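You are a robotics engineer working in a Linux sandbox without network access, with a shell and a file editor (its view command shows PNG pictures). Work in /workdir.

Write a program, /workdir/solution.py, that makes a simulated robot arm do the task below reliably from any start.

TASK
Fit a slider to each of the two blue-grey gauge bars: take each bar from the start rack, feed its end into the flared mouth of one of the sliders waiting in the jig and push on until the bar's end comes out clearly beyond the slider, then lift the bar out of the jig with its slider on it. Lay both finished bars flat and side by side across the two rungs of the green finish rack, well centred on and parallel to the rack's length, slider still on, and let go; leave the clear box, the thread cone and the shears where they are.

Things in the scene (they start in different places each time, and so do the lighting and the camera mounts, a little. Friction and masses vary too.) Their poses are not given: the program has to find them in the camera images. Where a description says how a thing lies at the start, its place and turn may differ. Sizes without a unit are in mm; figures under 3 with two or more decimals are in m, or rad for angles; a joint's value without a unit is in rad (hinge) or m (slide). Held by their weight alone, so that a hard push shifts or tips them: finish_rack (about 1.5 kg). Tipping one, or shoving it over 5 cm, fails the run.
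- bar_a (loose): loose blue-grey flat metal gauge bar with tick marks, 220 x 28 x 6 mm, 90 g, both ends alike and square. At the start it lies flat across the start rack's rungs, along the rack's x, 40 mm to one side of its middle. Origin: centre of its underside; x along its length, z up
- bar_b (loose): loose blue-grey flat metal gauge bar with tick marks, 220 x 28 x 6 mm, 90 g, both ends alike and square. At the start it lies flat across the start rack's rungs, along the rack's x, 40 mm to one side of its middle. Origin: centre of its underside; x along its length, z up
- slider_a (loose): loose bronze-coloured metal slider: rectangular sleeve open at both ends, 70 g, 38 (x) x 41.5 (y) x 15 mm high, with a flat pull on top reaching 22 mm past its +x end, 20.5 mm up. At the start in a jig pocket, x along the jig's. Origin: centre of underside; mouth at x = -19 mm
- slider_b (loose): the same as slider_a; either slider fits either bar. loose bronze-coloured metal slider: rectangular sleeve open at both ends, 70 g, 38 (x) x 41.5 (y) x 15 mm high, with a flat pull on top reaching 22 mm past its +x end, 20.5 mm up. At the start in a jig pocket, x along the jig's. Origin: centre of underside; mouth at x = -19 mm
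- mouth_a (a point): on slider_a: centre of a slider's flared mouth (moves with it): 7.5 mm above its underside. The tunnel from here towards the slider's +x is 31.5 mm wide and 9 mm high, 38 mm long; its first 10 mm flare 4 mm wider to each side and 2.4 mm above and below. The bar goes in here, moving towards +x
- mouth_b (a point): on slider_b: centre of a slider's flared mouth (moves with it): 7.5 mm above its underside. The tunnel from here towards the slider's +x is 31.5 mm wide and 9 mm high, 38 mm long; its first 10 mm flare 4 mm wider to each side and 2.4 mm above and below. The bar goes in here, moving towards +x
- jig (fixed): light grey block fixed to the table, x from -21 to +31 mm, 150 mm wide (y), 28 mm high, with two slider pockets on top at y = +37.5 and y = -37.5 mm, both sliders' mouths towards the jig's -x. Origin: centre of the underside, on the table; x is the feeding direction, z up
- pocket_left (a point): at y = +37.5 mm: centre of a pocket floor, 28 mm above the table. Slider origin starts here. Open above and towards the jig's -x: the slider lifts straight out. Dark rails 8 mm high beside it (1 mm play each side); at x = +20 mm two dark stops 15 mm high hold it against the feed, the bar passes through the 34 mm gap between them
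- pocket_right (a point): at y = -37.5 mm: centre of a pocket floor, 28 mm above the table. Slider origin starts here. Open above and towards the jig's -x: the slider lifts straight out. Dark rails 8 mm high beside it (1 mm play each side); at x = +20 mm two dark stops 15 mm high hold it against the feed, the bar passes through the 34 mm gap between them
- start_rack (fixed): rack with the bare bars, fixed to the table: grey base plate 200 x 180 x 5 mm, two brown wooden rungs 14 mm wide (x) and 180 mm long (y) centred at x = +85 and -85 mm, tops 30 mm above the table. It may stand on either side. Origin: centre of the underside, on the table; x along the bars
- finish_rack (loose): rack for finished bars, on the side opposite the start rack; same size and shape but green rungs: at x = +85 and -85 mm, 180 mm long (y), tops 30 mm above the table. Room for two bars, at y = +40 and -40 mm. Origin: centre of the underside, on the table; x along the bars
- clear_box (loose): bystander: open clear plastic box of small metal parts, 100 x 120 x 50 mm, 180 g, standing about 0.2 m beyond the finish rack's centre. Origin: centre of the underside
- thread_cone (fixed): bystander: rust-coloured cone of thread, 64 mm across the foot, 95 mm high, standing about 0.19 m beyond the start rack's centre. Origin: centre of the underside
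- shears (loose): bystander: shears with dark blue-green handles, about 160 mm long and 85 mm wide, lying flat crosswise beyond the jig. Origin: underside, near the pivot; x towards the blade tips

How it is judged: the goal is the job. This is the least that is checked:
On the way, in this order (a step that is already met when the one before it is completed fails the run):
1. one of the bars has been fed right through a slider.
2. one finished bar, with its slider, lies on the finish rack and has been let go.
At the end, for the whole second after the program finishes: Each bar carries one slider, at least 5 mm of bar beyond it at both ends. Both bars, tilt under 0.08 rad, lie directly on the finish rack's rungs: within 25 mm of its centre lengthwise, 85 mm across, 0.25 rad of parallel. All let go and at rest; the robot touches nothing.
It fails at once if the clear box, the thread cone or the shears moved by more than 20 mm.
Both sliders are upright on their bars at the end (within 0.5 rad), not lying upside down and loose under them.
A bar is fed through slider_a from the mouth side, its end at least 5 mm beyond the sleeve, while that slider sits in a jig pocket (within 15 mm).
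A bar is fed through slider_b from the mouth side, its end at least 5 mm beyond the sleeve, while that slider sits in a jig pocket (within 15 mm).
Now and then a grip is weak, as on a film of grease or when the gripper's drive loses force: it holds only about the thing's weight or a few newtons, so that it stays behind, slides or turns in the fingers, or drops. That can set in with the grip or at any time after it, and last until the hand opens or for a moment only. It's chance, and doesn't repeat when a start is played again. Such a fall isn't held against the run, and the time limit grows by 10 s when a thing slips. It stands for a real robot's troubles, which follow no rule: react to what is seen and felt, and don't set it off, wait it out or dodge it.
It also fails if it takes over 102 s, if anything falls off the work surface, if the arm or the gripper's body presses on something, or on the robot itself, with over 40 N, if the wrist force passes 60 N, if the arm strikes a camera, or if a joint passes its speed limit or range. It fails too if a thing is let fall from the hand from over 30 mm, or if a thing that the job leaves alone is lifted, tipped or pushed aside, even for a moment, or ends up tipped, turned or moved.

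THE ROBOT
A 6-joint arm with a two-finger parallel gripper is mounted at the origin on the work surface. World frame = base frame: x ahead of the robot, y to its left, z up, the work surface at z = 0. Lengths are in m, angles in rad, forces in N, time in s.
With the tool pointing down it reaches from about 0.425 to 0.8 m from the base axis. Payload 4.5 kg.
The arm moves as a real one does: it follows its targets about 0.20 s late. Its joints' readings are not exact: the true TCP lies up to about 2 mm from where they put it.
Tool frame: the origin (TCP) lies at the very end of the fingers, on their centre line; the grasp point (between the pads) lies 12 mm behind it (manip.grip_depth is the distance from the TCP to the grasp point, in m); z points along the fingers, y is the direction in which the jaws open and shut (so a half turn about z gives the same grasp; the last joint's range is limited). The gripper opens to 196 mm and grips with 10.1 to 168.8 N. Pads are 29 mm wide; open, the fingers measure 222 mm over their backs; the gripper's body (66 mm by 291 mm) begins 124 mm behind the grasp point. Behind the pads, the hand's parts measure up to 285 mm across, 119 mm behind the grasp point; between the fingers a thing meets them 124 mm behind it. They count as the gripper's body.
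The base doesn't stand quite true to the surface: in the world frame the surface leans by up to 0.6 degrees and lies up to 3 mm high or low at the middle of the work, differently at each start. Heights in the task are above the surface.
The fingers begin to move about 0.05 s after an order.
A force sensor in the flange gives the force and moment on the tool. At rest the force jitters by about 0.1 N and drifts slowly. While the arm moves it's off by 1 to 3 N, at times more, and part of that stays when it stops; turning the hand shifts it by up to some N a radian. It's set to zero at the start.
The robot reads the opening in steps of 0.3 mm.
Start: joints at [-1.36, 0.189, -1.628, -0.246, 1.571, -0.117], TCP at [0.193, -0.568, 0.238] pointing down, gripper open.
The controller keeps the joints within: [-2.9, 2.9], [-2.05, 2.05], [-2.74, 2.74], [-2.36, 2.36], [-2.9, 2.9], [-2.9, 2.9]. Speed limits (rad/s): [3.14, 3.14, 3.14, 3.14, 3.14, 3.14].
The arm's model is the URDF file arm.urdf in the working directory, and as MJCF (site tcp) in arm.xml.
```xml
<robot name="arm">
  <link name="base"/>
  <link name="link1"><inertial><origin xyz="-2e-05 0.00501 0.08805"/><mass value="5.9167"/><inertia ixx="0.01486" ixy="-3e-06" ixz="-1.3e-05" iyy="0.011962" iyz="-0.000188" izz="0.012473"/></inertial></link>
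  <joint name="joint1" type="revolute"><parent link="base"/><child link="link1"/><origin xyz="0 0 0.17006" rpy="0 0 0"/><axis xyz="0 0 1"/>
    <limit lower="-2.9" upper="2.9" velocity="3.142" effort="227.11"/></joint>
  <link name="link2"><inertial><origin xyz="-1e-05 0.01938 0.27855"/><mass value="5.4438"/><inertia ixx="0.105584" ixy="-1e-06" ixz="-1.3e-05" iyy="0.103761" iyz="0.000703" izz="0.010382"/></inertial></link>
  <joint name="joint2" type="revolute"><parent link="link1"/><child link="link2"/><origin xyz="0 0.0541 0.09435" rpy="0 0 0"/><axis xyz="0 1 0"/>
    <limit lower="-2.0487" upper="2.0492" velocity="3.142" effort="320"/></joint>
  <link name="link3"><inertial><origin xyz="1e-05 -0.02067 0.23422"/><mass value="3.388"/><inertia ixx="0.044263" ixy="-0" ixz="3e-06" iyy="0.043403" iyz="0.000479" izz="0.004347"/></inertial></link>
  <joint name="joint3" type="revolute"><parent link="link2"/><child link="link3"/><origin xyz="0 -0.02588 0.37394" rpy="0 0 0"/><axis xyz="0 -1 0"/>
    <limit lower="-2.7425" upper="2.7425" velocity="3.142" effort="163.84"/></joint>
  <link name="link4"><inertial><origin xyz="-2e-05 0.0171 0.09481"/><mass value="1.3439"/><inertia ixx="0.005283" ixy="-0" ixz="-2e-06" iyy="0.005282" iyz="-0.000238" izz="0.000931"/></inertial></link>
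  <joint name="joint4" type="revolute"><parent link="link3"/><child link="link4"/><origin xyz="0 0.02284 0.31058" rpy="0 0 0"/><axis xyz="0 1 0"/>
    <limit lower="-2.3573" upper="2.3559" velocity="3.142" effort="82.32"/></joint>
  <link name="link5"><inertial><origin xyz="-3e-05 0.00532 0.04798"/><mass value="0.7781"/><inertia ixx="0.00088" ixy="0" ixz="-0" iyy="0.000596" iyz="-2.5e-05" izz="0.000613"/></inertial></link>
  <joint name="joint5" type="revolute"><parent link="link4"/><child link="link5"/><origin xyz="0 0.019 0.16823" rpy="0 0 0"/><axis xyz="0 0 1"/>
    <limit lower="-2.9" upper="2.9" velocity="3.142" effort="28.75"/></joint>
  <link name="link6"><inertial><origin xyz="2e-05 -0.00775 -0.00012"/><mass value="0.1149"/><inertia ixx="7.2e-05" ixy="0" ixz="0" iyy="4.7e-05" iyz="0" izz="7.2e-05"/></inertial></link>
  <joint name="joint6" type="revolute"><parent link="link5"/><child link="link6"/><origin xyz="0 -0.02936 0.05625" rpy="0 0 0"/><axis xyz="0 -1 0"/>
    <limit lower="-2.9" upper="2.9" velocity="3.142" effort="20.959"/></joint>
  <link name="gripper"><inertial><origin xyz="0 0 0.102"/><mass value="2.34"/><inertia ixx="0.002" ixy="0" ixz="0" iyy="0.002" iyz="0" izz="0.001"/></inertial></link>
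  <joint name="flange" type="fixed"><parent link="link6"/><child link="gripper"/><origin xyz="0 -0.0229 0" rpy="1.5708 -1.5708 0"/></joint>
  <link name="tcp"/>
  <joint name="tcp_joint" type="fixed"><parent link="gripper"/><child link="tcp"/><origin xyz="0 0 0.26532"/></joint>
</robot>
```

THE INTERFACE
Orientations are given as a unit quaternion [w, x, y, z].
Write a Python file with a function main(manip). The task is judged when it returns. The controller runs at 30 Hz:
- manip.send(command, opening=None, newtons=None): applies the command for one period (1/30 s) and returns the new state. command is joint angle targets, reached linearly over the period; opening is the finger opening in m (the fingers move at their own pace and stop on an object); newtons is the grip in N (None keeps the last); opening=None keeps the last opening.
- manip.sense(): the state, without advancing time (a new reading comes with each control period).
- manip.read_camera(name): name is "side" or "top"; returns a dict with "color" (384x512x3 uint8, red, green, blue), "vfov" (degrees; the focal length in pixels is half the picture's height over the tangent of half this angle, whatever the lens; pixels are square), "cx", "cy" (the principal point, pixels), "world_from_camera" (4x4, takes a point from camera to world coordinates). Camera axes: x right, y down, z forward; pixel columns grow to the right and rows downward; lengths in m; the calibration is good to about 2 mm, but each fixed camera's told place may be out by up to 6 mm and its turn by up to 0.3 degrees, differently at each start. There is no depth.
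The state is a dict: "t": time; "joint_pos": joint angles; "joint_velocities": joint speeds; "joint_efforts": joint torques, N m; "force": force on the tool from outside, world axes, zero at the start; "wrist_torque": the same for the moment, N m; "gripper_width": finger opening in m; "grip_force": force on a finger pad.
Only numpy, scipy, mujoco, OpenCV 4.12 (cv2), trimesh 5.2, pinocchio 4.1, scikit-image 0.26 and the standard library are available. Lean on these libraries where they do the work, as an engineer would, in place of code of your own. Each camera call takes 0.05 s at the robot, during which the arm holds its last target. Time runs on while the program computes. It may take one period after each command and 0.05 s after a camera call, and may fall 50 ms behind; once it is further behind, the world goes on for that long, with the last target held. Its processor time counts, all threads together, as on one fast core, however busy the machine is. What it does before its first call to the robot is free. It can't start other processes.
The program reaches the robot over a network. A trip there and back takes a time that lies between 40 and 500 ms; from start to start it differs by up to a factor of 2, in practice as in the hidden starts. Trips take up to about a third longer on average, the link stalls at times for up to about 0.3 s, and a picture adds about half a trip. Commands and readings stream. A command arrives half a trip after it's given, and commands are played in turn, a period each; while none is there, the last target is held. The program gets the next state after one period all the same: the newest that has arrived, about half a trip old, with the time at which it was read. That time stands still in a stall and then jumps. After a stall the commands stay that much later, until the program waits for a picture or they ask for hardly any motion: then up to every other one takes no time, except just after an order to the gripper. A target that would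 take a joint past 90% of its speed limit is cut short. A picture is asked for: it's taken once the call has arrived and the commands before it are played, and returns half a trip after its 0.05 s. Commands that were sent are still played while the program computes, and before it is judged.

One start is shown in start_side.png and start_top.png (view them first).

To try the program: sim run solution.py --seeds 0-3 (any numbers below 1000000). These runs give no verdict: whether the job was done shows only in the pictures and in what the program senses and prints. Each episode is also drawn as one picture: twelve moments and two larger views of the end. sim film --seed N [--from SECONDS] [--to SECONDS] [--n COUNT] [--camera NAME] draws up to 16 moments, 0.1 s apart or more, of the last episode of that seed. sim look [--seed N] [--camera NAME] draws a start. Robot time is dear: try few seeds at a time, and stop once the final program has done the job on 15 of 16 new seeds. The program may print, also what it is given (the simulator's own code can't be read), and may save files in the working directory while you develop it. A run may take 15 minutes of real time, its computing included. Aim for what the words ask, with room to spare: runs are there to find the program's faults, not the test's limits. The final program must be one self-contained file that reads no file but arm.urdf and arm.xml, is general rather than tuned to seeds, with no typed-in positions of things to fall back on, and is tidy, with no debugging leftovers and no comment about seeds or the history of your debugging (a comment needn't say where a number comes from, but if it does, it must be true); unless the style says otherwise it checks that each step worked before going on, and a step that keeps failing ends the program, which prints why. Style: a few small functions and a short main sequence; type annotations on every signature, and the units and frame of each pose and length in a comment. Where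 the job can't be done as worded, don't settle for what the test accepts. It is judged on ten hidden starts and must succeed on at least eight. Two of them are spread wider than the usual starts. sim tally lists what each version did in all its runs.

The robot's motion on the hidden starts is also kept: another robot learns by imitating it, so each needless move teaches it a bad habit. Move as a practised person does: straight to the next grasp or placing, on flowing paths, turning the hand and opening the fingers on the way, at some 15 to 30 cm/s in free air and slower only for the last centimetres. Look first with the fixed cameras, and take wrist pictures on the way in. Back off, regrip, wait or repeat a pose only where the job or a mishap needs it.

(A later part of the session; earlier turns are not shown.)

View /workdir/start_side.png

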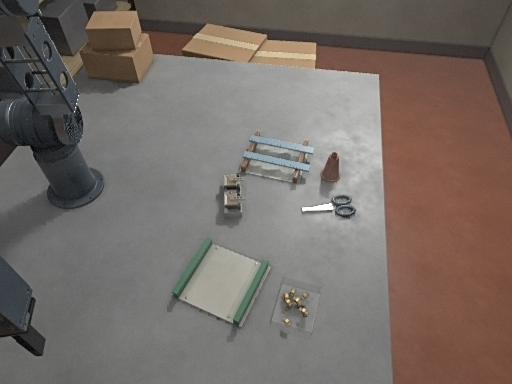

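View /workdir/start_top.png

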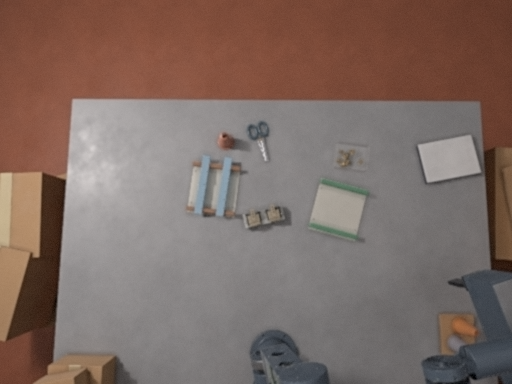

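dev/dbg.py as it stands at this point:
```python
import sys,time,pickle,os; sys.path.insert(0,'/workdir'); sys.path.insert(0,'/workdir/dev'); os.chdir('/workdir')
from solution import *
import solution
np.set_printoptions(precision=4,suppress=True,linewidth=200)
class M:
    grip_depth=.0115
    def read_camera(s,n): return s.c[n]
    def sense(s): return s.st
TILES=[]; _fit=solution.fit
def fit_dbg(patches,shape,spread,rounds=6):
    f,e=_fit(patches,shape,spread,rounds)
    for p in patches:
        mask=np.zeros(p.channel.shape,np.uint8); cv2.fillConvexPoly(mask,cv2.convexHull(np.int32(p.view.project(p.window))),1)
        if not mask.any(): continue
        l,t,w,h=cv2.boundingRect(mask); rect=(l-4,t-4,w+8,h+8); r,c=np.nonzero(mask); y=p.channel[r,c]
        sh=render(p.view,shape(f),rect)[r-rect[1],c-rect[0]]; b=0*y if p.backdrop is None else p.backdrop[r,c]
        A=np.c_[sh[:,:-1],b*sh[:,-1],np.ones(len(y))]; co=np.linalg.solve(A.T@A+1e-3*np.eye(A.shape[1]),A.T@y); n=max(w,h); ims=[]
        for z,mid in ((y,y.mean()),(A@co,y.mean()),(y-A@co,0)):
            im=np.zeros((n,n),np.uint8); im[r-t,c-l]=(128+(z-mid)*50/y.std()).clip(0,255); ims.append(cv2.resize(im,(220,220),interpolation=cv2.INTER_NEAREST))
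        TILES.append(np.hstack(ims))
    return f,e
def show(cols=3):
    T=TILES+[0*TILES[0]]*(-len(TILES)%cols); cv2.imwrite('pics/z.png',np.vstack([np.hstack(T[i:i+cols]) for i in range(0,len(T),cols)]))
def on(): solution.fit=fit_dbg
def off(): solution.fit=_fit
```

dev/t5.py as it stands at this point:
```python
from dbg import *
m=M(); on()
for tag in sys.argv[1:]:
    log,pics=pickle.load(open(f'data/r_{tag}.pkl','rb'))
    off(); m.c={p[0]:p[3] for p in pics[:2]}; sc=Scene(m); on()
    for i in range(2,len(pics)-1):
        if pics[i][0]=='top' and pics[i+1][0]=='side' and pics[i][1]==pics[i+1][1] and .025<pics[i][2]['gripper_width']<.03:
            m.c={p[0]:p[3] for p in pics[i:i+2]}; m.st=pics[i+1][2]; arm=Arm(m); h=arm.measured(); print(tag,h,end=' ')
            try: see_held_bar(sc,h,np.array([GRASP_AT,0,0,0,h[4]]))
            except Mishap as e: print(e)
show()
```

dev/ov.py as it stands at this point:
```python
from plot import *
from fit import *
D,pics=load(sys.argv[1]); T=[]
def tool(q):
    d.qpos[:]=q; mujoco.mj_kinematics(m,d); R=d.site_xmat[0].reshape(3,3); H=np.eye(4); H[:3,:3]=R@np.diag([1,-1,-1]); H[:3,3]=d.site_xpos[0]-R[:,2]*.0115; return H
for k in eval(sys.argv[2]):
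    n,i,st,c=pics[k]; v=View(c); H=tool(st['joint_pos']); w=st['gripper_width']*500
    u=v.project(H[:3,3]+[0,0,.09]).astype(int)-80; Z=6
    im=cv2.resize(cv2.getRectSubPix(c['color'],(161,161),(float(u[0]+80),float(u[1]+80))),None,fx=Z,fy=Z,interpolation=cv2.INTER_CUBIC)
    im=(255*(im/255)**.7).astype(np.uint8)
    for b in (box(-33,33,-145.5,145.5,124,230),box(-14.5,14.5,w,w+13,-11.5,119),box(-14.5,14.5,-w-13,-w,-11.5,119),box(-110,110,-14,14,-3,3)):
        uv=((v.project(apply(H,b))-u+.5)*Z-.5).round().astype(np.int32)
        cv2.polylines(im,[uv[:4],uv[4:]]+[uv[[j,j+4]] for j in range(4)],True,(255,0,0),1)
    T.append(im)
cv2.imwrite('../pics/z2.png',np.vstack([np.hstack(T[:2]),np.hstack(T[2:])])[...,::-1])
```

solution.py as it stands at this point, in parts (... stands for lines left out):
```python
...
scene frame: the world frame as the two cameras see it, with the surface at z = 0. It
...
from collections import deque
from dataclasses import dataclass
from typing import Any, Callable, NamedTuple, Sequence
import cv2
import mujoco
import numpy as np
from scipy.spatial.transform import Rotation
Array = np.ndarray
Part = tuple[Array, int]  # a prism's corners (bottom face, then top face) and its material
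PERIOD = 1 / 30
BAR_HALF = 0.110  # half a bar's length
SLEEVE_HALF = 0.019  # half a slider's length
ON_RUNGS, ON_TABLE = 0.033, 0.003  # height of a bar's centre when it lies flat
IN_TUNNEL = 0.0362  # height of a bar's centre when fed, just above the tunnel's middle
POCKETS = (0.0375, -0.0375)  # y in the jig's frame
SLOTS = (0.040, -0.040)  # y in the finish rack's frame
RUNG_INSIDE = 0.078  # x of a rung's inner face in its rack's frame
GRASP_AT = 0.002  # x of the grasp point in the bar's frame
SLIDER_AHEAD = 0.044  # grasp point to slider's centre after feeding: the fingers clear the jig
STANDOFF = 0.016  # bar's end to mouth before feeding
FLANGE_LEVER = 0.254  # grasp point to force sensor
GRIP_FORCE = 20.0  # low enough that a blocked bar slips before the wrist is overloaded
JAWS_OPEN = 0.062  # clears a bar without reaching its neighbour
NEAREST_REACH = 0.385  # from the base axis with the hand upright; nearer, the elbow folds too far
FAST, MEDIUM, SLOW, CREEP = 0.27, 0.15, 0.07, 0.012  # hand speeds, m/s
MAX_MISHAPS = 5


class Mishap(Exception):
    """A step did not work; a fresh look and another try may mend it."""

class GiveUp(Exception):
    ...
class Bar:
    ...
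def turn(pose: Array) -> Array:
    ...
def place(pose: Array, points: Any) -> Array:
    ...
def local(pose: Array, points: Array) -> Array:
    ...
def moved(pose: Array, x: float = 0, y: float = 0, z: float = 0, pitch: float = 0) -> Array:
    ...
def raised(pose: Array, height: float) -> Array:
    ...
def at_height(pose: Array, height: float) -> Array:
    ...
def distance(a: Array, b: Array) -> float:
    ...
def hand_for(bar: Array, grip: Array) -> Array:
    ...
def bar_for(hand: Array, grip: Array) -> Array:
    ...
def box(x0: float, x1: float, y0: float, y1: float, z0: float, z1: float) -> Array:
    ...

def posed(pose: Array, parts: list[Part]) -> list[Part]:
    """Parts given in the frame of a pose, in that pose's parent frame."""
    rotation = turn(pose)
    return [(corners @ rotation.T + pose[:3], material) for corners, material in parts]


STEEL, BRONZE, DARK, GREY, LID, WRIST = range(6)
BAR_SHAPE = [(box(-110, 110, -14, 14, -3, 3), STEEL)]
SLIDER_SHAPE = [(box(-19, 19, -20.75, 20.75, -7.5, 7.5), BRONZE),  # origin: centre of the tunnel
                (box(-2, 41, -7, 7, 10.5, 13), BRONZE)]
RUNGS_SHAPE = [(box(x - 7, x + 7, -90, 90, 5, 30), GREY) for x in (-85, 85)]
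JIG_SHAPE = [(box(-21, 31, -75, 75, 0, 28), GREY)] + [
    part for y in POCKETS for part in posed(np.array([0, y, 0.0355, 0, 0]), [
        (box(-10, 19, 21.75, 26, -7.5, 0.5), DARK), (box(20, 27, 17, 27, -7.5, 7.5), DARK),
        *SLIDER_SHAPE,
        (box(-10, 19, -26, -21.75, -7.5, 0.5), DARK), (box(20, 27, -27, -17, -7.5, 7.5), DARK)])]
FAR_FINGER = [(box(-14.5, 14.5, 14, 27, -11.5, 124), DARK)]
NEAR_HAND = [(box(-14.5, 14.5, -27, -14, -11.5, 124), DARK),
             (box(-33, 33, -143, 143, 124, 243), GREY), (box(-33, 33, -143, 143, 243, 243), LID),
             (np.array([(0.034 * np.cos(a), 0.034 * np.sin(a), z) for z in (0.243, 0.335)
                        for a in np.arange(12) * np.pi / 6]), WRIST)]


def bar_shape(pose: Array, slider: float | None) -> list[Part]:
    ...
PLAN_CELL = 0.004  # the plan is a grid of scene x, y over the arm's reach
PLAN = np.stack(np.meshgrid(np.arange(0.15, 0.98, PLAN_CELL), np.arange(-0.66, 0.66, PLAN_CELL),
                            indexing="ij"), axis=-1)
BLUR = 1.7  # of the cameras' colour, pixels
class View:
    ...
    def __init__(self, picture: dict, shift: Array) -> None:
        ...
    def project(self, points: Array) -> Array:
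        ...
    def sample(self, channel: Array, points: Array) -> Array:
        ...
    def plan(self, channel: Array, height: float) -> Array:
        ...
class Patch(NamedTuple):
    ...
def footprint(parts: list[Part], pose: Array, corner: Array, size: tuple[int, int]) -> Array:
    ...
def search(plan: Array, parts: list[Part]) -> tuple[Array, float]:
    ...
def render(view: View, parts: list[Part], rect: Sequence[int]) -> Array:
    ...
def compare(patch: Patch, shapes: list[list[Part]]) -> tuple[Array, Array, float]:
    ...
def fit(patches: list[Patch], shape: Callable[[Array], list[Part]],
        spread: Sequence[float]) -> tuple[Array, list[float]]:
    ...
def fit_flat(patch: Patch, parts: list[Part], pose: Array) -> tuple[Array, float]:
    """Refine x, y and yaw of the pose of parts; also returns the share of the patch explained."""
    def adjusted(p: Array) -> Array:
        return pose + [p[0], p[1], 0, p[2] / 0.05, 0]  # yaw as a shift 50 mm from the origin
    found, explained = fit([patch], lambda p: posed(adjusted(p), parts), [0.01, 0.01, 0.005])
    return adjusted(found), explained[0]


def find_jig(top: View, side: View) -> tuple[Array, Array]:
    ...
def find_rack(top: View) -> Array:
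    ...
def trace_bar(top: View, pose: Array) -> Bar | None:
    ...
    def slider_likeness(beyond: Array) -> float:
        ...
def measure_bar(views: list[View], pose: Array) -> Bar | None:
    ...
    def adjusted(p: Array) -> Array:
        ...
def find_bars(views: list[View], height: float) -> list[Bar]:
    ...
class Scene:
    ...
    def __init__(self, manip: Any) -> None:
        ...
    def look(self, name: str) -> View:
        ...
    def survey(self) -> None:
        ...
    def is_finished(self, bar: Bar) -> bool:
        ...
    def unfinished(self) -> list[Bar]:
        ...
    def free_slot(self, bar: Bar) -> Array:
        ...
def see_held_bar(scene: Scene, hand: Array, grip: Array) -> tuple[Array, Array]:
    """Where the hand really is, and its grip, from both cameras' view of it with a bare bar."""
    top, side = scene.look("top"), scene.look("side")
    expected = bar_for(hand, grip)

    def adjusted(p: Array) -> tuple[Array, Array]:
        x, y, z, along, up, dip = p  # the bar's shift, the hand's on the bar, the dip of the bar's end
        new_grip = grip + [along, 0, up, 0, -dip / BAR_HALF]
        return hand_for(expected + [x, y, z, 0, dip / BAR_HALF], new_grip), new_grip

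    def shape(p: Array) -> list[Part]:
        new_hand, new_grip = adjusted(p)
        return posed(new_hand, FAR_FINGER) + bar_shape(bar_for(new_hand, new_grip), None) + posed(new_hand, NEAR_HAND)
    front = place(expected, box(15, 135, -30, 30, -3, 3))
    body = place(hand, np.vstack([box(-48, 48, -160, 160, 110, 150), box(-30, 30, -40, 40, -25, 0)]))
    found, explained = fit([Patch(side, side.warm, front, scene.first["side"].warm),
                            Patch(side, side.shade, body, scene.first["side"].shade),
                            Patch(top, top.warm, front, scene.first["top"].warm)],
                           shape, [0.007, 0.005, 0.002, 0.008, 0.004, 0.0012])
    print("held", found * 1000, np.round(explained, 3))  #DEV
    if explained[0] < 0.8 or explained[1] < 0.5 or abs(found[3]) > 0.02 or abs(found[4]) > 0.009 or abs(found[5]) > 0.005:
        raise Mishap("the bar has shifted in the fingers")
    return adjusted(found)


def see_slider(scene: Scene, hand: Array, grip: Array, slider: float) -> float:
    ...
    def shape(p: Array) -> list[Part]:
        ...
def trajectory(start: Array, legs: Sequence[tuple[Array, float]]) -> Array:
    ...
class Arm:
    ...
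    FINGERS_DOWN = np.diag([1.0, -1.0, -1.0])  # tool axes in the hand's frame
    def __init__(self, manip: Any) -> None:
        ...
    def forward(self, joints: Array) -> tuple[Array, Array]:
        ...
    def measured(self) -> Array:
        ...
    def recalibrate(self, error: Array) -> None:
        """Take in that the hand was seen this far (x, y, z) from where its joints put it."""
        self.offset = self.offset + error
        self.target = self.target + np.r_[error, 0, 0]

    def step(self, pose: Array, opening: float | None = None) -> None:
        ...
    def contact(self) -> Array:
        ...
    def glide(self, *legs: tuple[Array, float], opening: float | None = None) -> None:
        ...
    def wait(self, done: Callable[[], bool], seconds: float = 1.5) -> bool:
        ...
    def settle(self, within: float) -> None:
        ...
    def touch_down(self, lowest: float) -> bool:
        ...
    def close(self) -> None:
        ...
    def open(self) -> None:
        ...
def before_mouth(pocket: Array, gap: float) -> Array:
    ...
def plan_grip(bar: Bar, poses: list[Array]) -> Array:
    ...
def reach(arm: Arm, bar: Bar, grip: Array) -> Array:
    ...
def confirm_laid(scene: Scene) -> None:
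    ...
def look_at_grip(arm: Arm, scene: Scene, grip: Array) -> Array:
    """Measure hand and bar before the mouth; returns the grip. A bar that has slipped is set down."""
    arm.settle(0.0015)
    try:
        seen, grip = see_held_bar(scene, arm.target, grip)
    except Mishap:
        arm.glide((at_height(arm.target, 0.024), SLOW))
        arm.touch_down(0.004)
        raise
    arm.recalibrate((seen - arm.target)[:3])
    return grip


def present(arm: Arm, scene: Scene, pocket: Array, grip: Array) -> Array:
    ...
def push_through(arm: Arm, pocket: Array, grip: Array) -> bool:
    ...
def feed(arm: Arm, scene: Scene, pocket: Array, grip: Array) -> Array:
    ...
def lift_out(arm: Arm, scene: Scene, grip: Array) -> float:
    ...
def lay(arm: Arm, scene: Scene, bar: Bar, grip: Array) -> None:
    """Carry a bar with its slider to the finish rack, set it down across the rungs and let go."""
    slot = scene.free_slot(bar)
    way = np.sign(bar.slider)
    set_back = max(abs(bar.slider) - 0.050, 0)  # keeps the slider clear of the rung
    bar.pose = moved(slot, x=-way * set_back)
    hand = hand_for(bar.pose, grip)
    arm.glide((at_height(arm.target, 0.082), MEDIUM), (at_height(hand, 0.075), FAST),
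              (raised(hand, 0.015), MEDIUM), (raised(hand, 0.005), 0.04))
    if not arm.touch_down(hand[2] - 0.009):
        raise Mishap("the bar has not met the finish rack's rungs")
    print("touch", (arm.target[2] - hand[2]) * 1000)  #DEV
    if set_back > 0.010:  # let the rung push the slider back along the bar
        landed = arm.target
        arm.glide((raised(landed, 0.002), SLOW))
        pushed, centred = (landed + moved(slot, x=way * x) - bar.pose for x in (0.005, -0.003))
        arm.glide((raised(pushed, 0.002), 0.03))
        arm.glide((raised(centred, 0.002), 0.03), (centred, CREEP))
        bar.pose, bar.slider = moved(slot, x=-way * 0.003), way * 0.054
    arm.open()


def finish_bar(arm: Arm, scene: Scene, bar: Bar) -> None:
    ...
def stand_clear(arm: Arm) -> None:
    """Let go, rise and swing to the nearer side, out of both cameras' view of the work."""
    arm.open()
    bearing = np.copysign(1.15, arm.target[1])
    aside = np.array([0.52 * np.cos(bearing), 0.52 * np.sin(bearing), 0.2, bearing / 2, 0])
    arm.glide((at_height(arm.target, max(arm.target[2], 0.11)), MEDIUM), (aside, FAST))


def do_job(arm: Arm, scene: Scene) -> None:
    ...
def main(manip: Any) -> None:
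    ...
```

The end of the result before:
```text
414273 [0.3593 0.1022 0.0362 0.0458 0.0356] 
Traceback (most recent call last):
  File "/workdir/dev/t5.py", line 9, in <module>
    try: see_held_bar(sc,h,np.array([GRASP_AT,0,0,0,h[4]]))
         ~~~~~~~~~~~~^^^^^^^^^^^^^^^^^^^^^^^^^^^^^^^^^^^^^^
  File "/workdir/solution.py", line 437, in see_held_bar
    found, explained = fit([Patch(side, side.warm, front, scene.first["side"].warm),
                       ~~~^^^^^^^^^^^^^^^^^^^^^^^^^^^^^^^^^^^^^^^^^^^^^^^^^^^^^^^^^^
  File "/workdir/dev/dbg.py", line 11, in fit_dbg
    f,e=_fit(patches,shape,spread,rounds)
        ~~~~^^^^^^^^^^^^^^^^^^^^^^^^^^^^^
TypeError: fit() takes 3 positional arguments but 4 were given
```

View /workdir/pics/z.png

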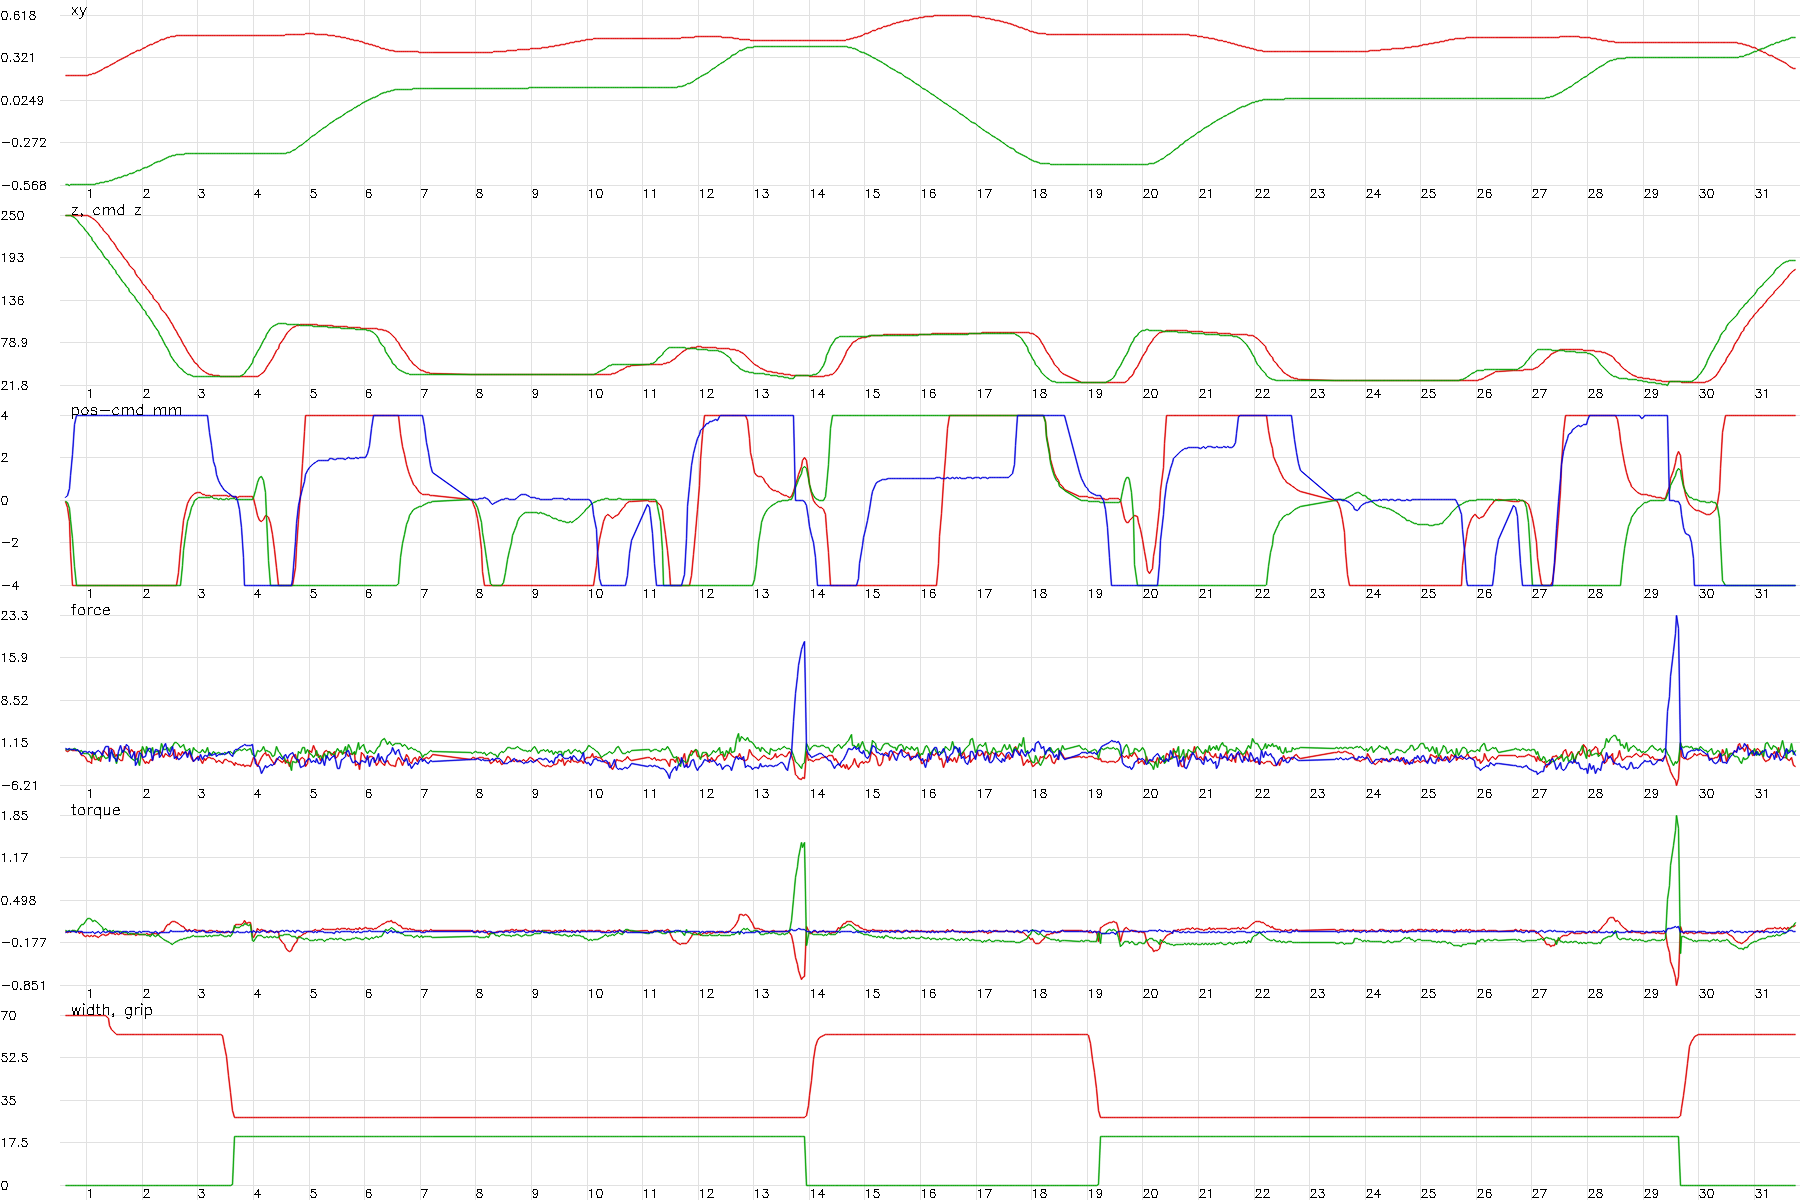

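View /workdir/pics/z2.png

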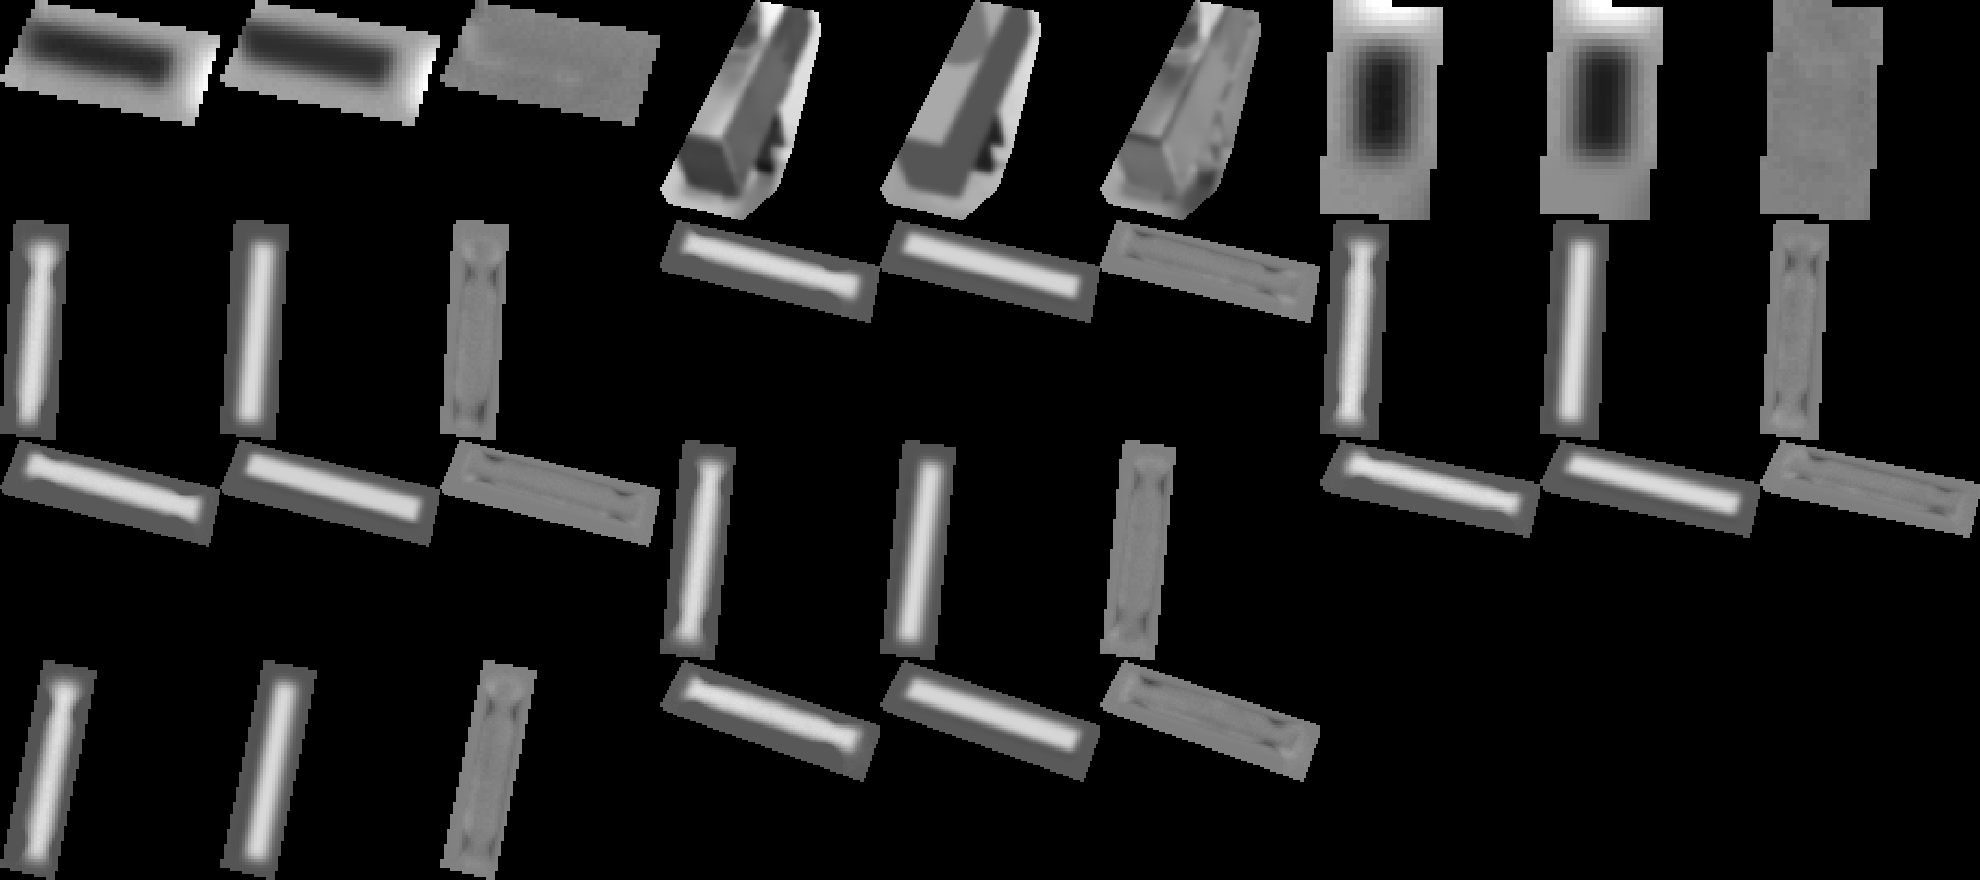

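```bash
cd /workdir; sed -i 's/,rounds=6//; s/,rounds)/)/; s/(220,220)/(300,300)/' dev/dbg.py; sed -i 's/^show()/import dbg; dbg.TILES[:]=dbg.TILES[1::3]; show(2)/' dev/t5.py; python dev/t5.py 414273 412780; cd dev; python ov.py 414273 "[2,3,6,7]" 2>/dev/null
```

View /workdir/pics/z.png

View /workdir/pics/z2.png

```text
414273 [0.3593 0.1022 0.0362 0.0458 0.0356] held [-1.1153 -5.6146  0.359   3.3971  7.4142  0.6417] [0.994 0.609 0.988]
414273 [0.3602 0.0327 0.0279 0.0457 0.0643] held [ 0.4128 -3.1779  5.4482  1.6912  4.1874 -0.8033] [0.989 0.589 0.981]
412780 [ 0.396  -0.1351  0.0363 -0.0511 -0.0001] held [ 0.8087  2.2956  2.7733  4.0678  0.3297 -0.2601] [0.986 0.765 0.993]
412780 [ 0.3952 -0.0622  0.0336 -0.051  -0.0001] held [ 4.7625  1.9582  4.8962 -0.3725 -1.9435 -0.8716] [0.984 0.737 0.99 ]
```

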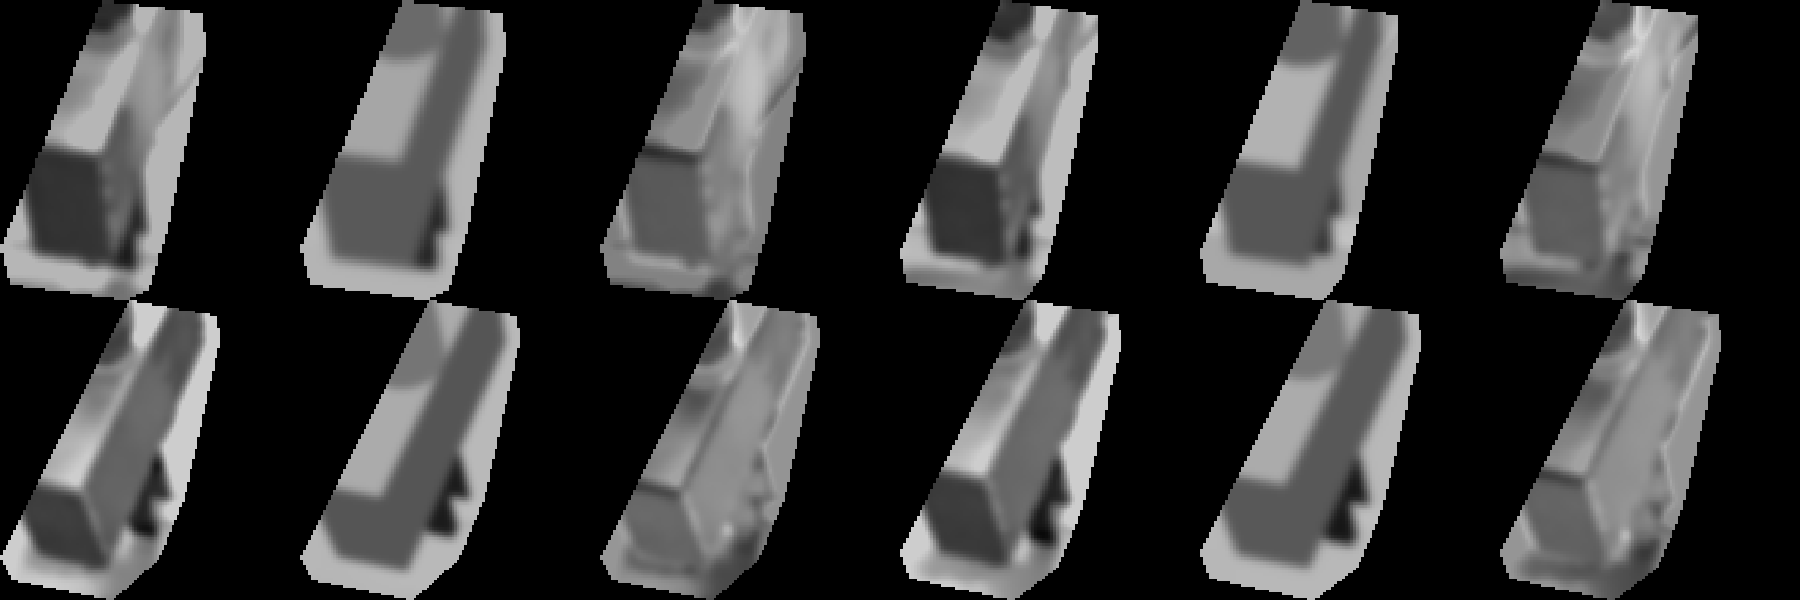

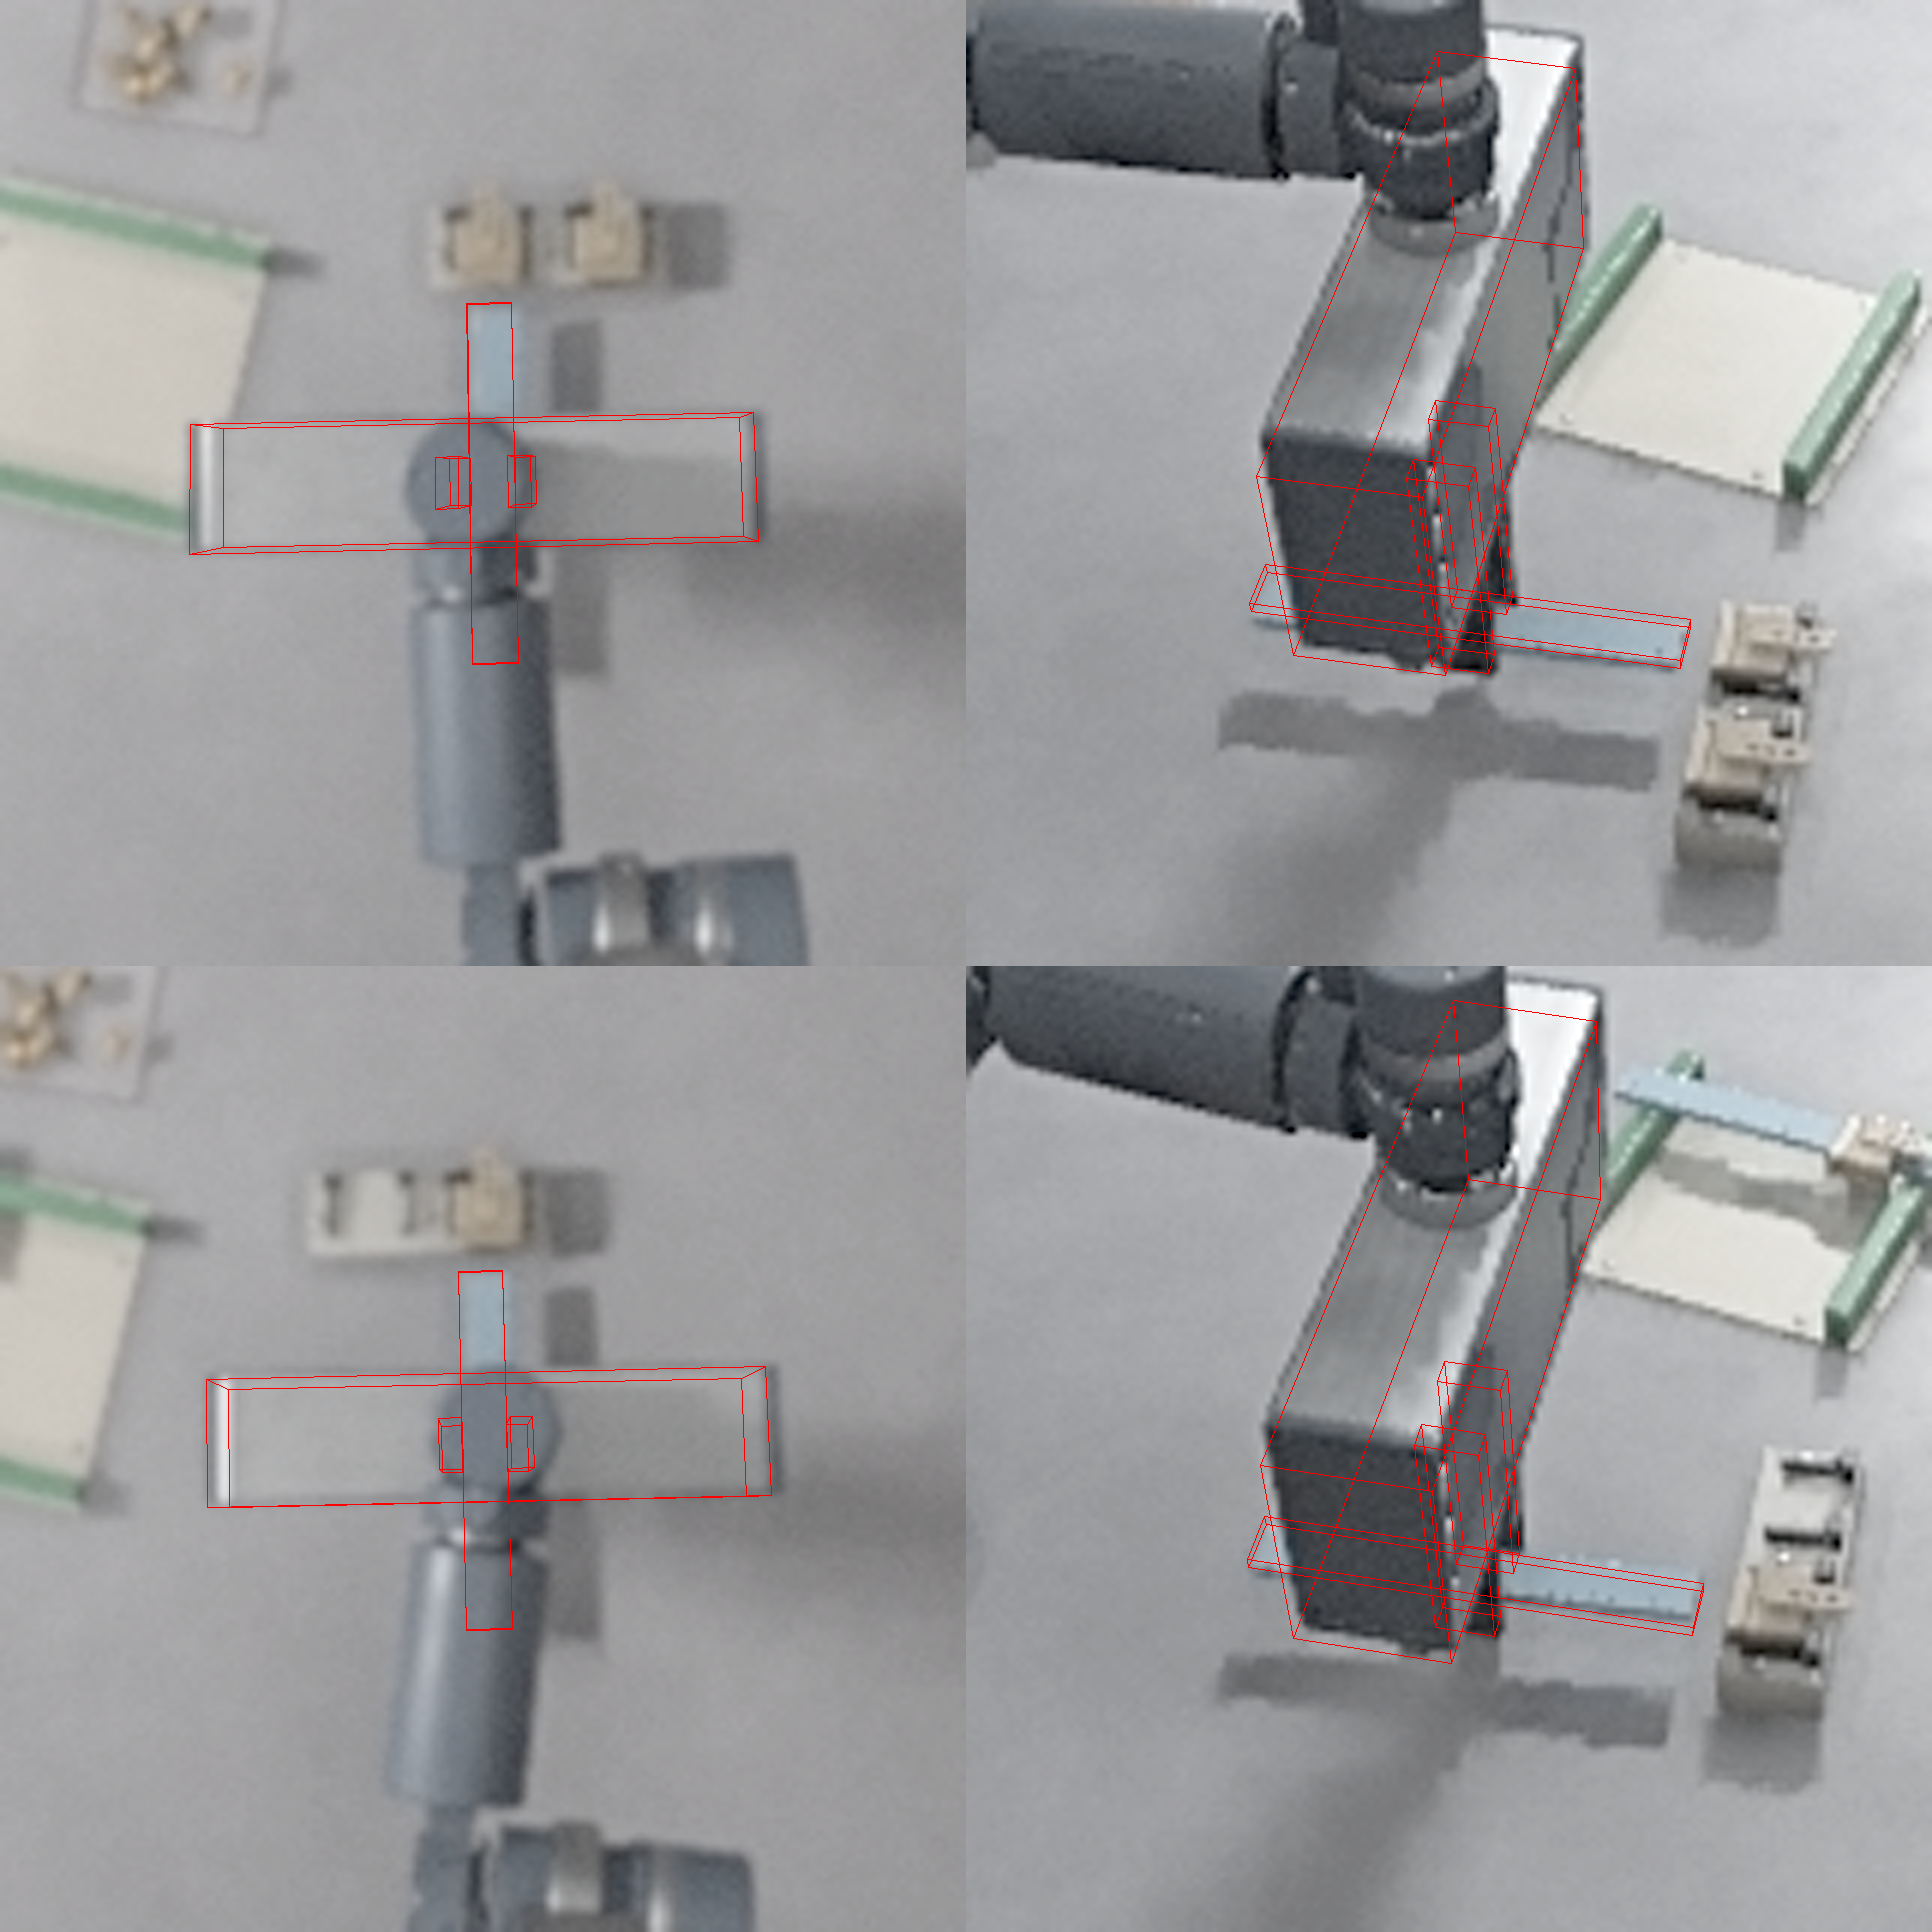

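```bash
cd /workdir; cat > dev/ed.py <<'E'
s=open('/workdir/solution.py').read()
def rep(a,b):
    global s
    assert s.count(a)==1,(s.count(a),a); s=s.replace(a,b)
def between(a,b,new):
    global s
    i=s.index(a); j=s.index(b,i); s=s[:i]+new+s[j:]
def save(): open('/workdir/solution.py','w').write(s)
E
cd dev; python - <<'E'
from ed import *
rep("STEEL, BRONZE, DARK, GREY, LID, WRIST = range(6)","STEEL, BRONZE, DARK, GREY, LID, END_CAP, WRIST = range(7)")
rep("(box(-33, 33, -143, 143, 124, 243), GREY), (box(-33, 33, -143, 143, 243, 243), LID),","""(box(-33, 33, -145, 145, 126, 248), GREY), (box(-33, 33, -145, 145, 248, 248), LID),
             (box(-33, 33, -145, -145, 126, 248), END_CAP),""")
rep("for z in (0.243, 0.335)","for z in (0.248, 0.335)")
rep("np.vstack([box(-48, 48, -160, 160, 110, 150), box(-30, 30, -40, 40, -25, 0)])","np.vstack([box(-52, 52, -145, -145, 105, 265), box(0, 32, -30, 14, -20, 0)])")
rep('''    return adjusted(found)


def see_slider''','''    seen, grip = adjusted(found)
    return (seen - hand)[:2], grip + [0, 0, hand[2] - seen[2], 0, 0]


def see_slider''')
rep('''"""Where the hand really is, and its grip, from both cameras' view of it with a bare bar."""''','''"""Look at the hand with a bare bar; returns how far (x, y) it is from its supposed pose, and its grip.

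    An error in height is put down to the grip: the hand's own height is seen less well than the bar's.
    """''')
rep("abs(found[4]) > 0.009","abs(found[2]) > 0.008")
rep("this far (x, y, z) from","this far (x, y) from")
rep('''self.offset + error
        self.target = self.target + np.r_[error, 0, 0]''','''self.offset + np.r_[error, 0]
        self.target = self.target + np.r_[error, 0, 0, 0]''')
rep("seen, grip = see_held_bar","error, grip = see_held_bar"); rep("arm.recalibrate((seen - arm.target)[:3])","arm.recalibrate(error)")
rep("0.07, 0.012  #","0.07, 0.008  #")
rep("(raised(hand, 0.015), MEDIUM), (raised(hand, 0.005), 0.04))","(raised(hand, 0.015), MEDIUM), (raised(hand, 0.0045), SLOW))")
rep('''    bearing = np.copysign(1.15, arm.target[1])
    aside = np.array([0.52 * np.cos(bearing), 0.52 * np.sin(bearing), 0.2, bearing / 2, 0])
''','''    aside = np.array([0.22, np.copysign(0.43, arm.target[1]), 0.17, 0, 0])
''')
save()
E
cd ..; python dev/t5.py 414273 412780
```

View /workdir/pics/z.png

```text
414273 [0.3593 0.1022 0.0362 0.0458 0.0356] held [-1.1961 -5.5403  0.2998  5.8558 10.3971  0.7252] [0.995 0.944 0.984]
414273 [0.3602 0.0327 0.0279 0.0457 0.0643] held [ 0.1944 -2.746   5.0415  4.1099  3.4438 -0.6498] [0.991 0.894 0.974]
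412780 [ 0.396  -0.1351  0.0363 -0.0511 -0.0001] held [ 0.7186  2.5506  2.424   6.5022 -1.7246 -0.1511] [0.988 0.89  0.993]
412780 [ 0.3952 -0.0622  0.0336 -0.051  -0.0001] held [ 4.6645  2.2062  4.5365  2.4263 -3.5469 -0.8565] [0.987 0.867 0.986]
```

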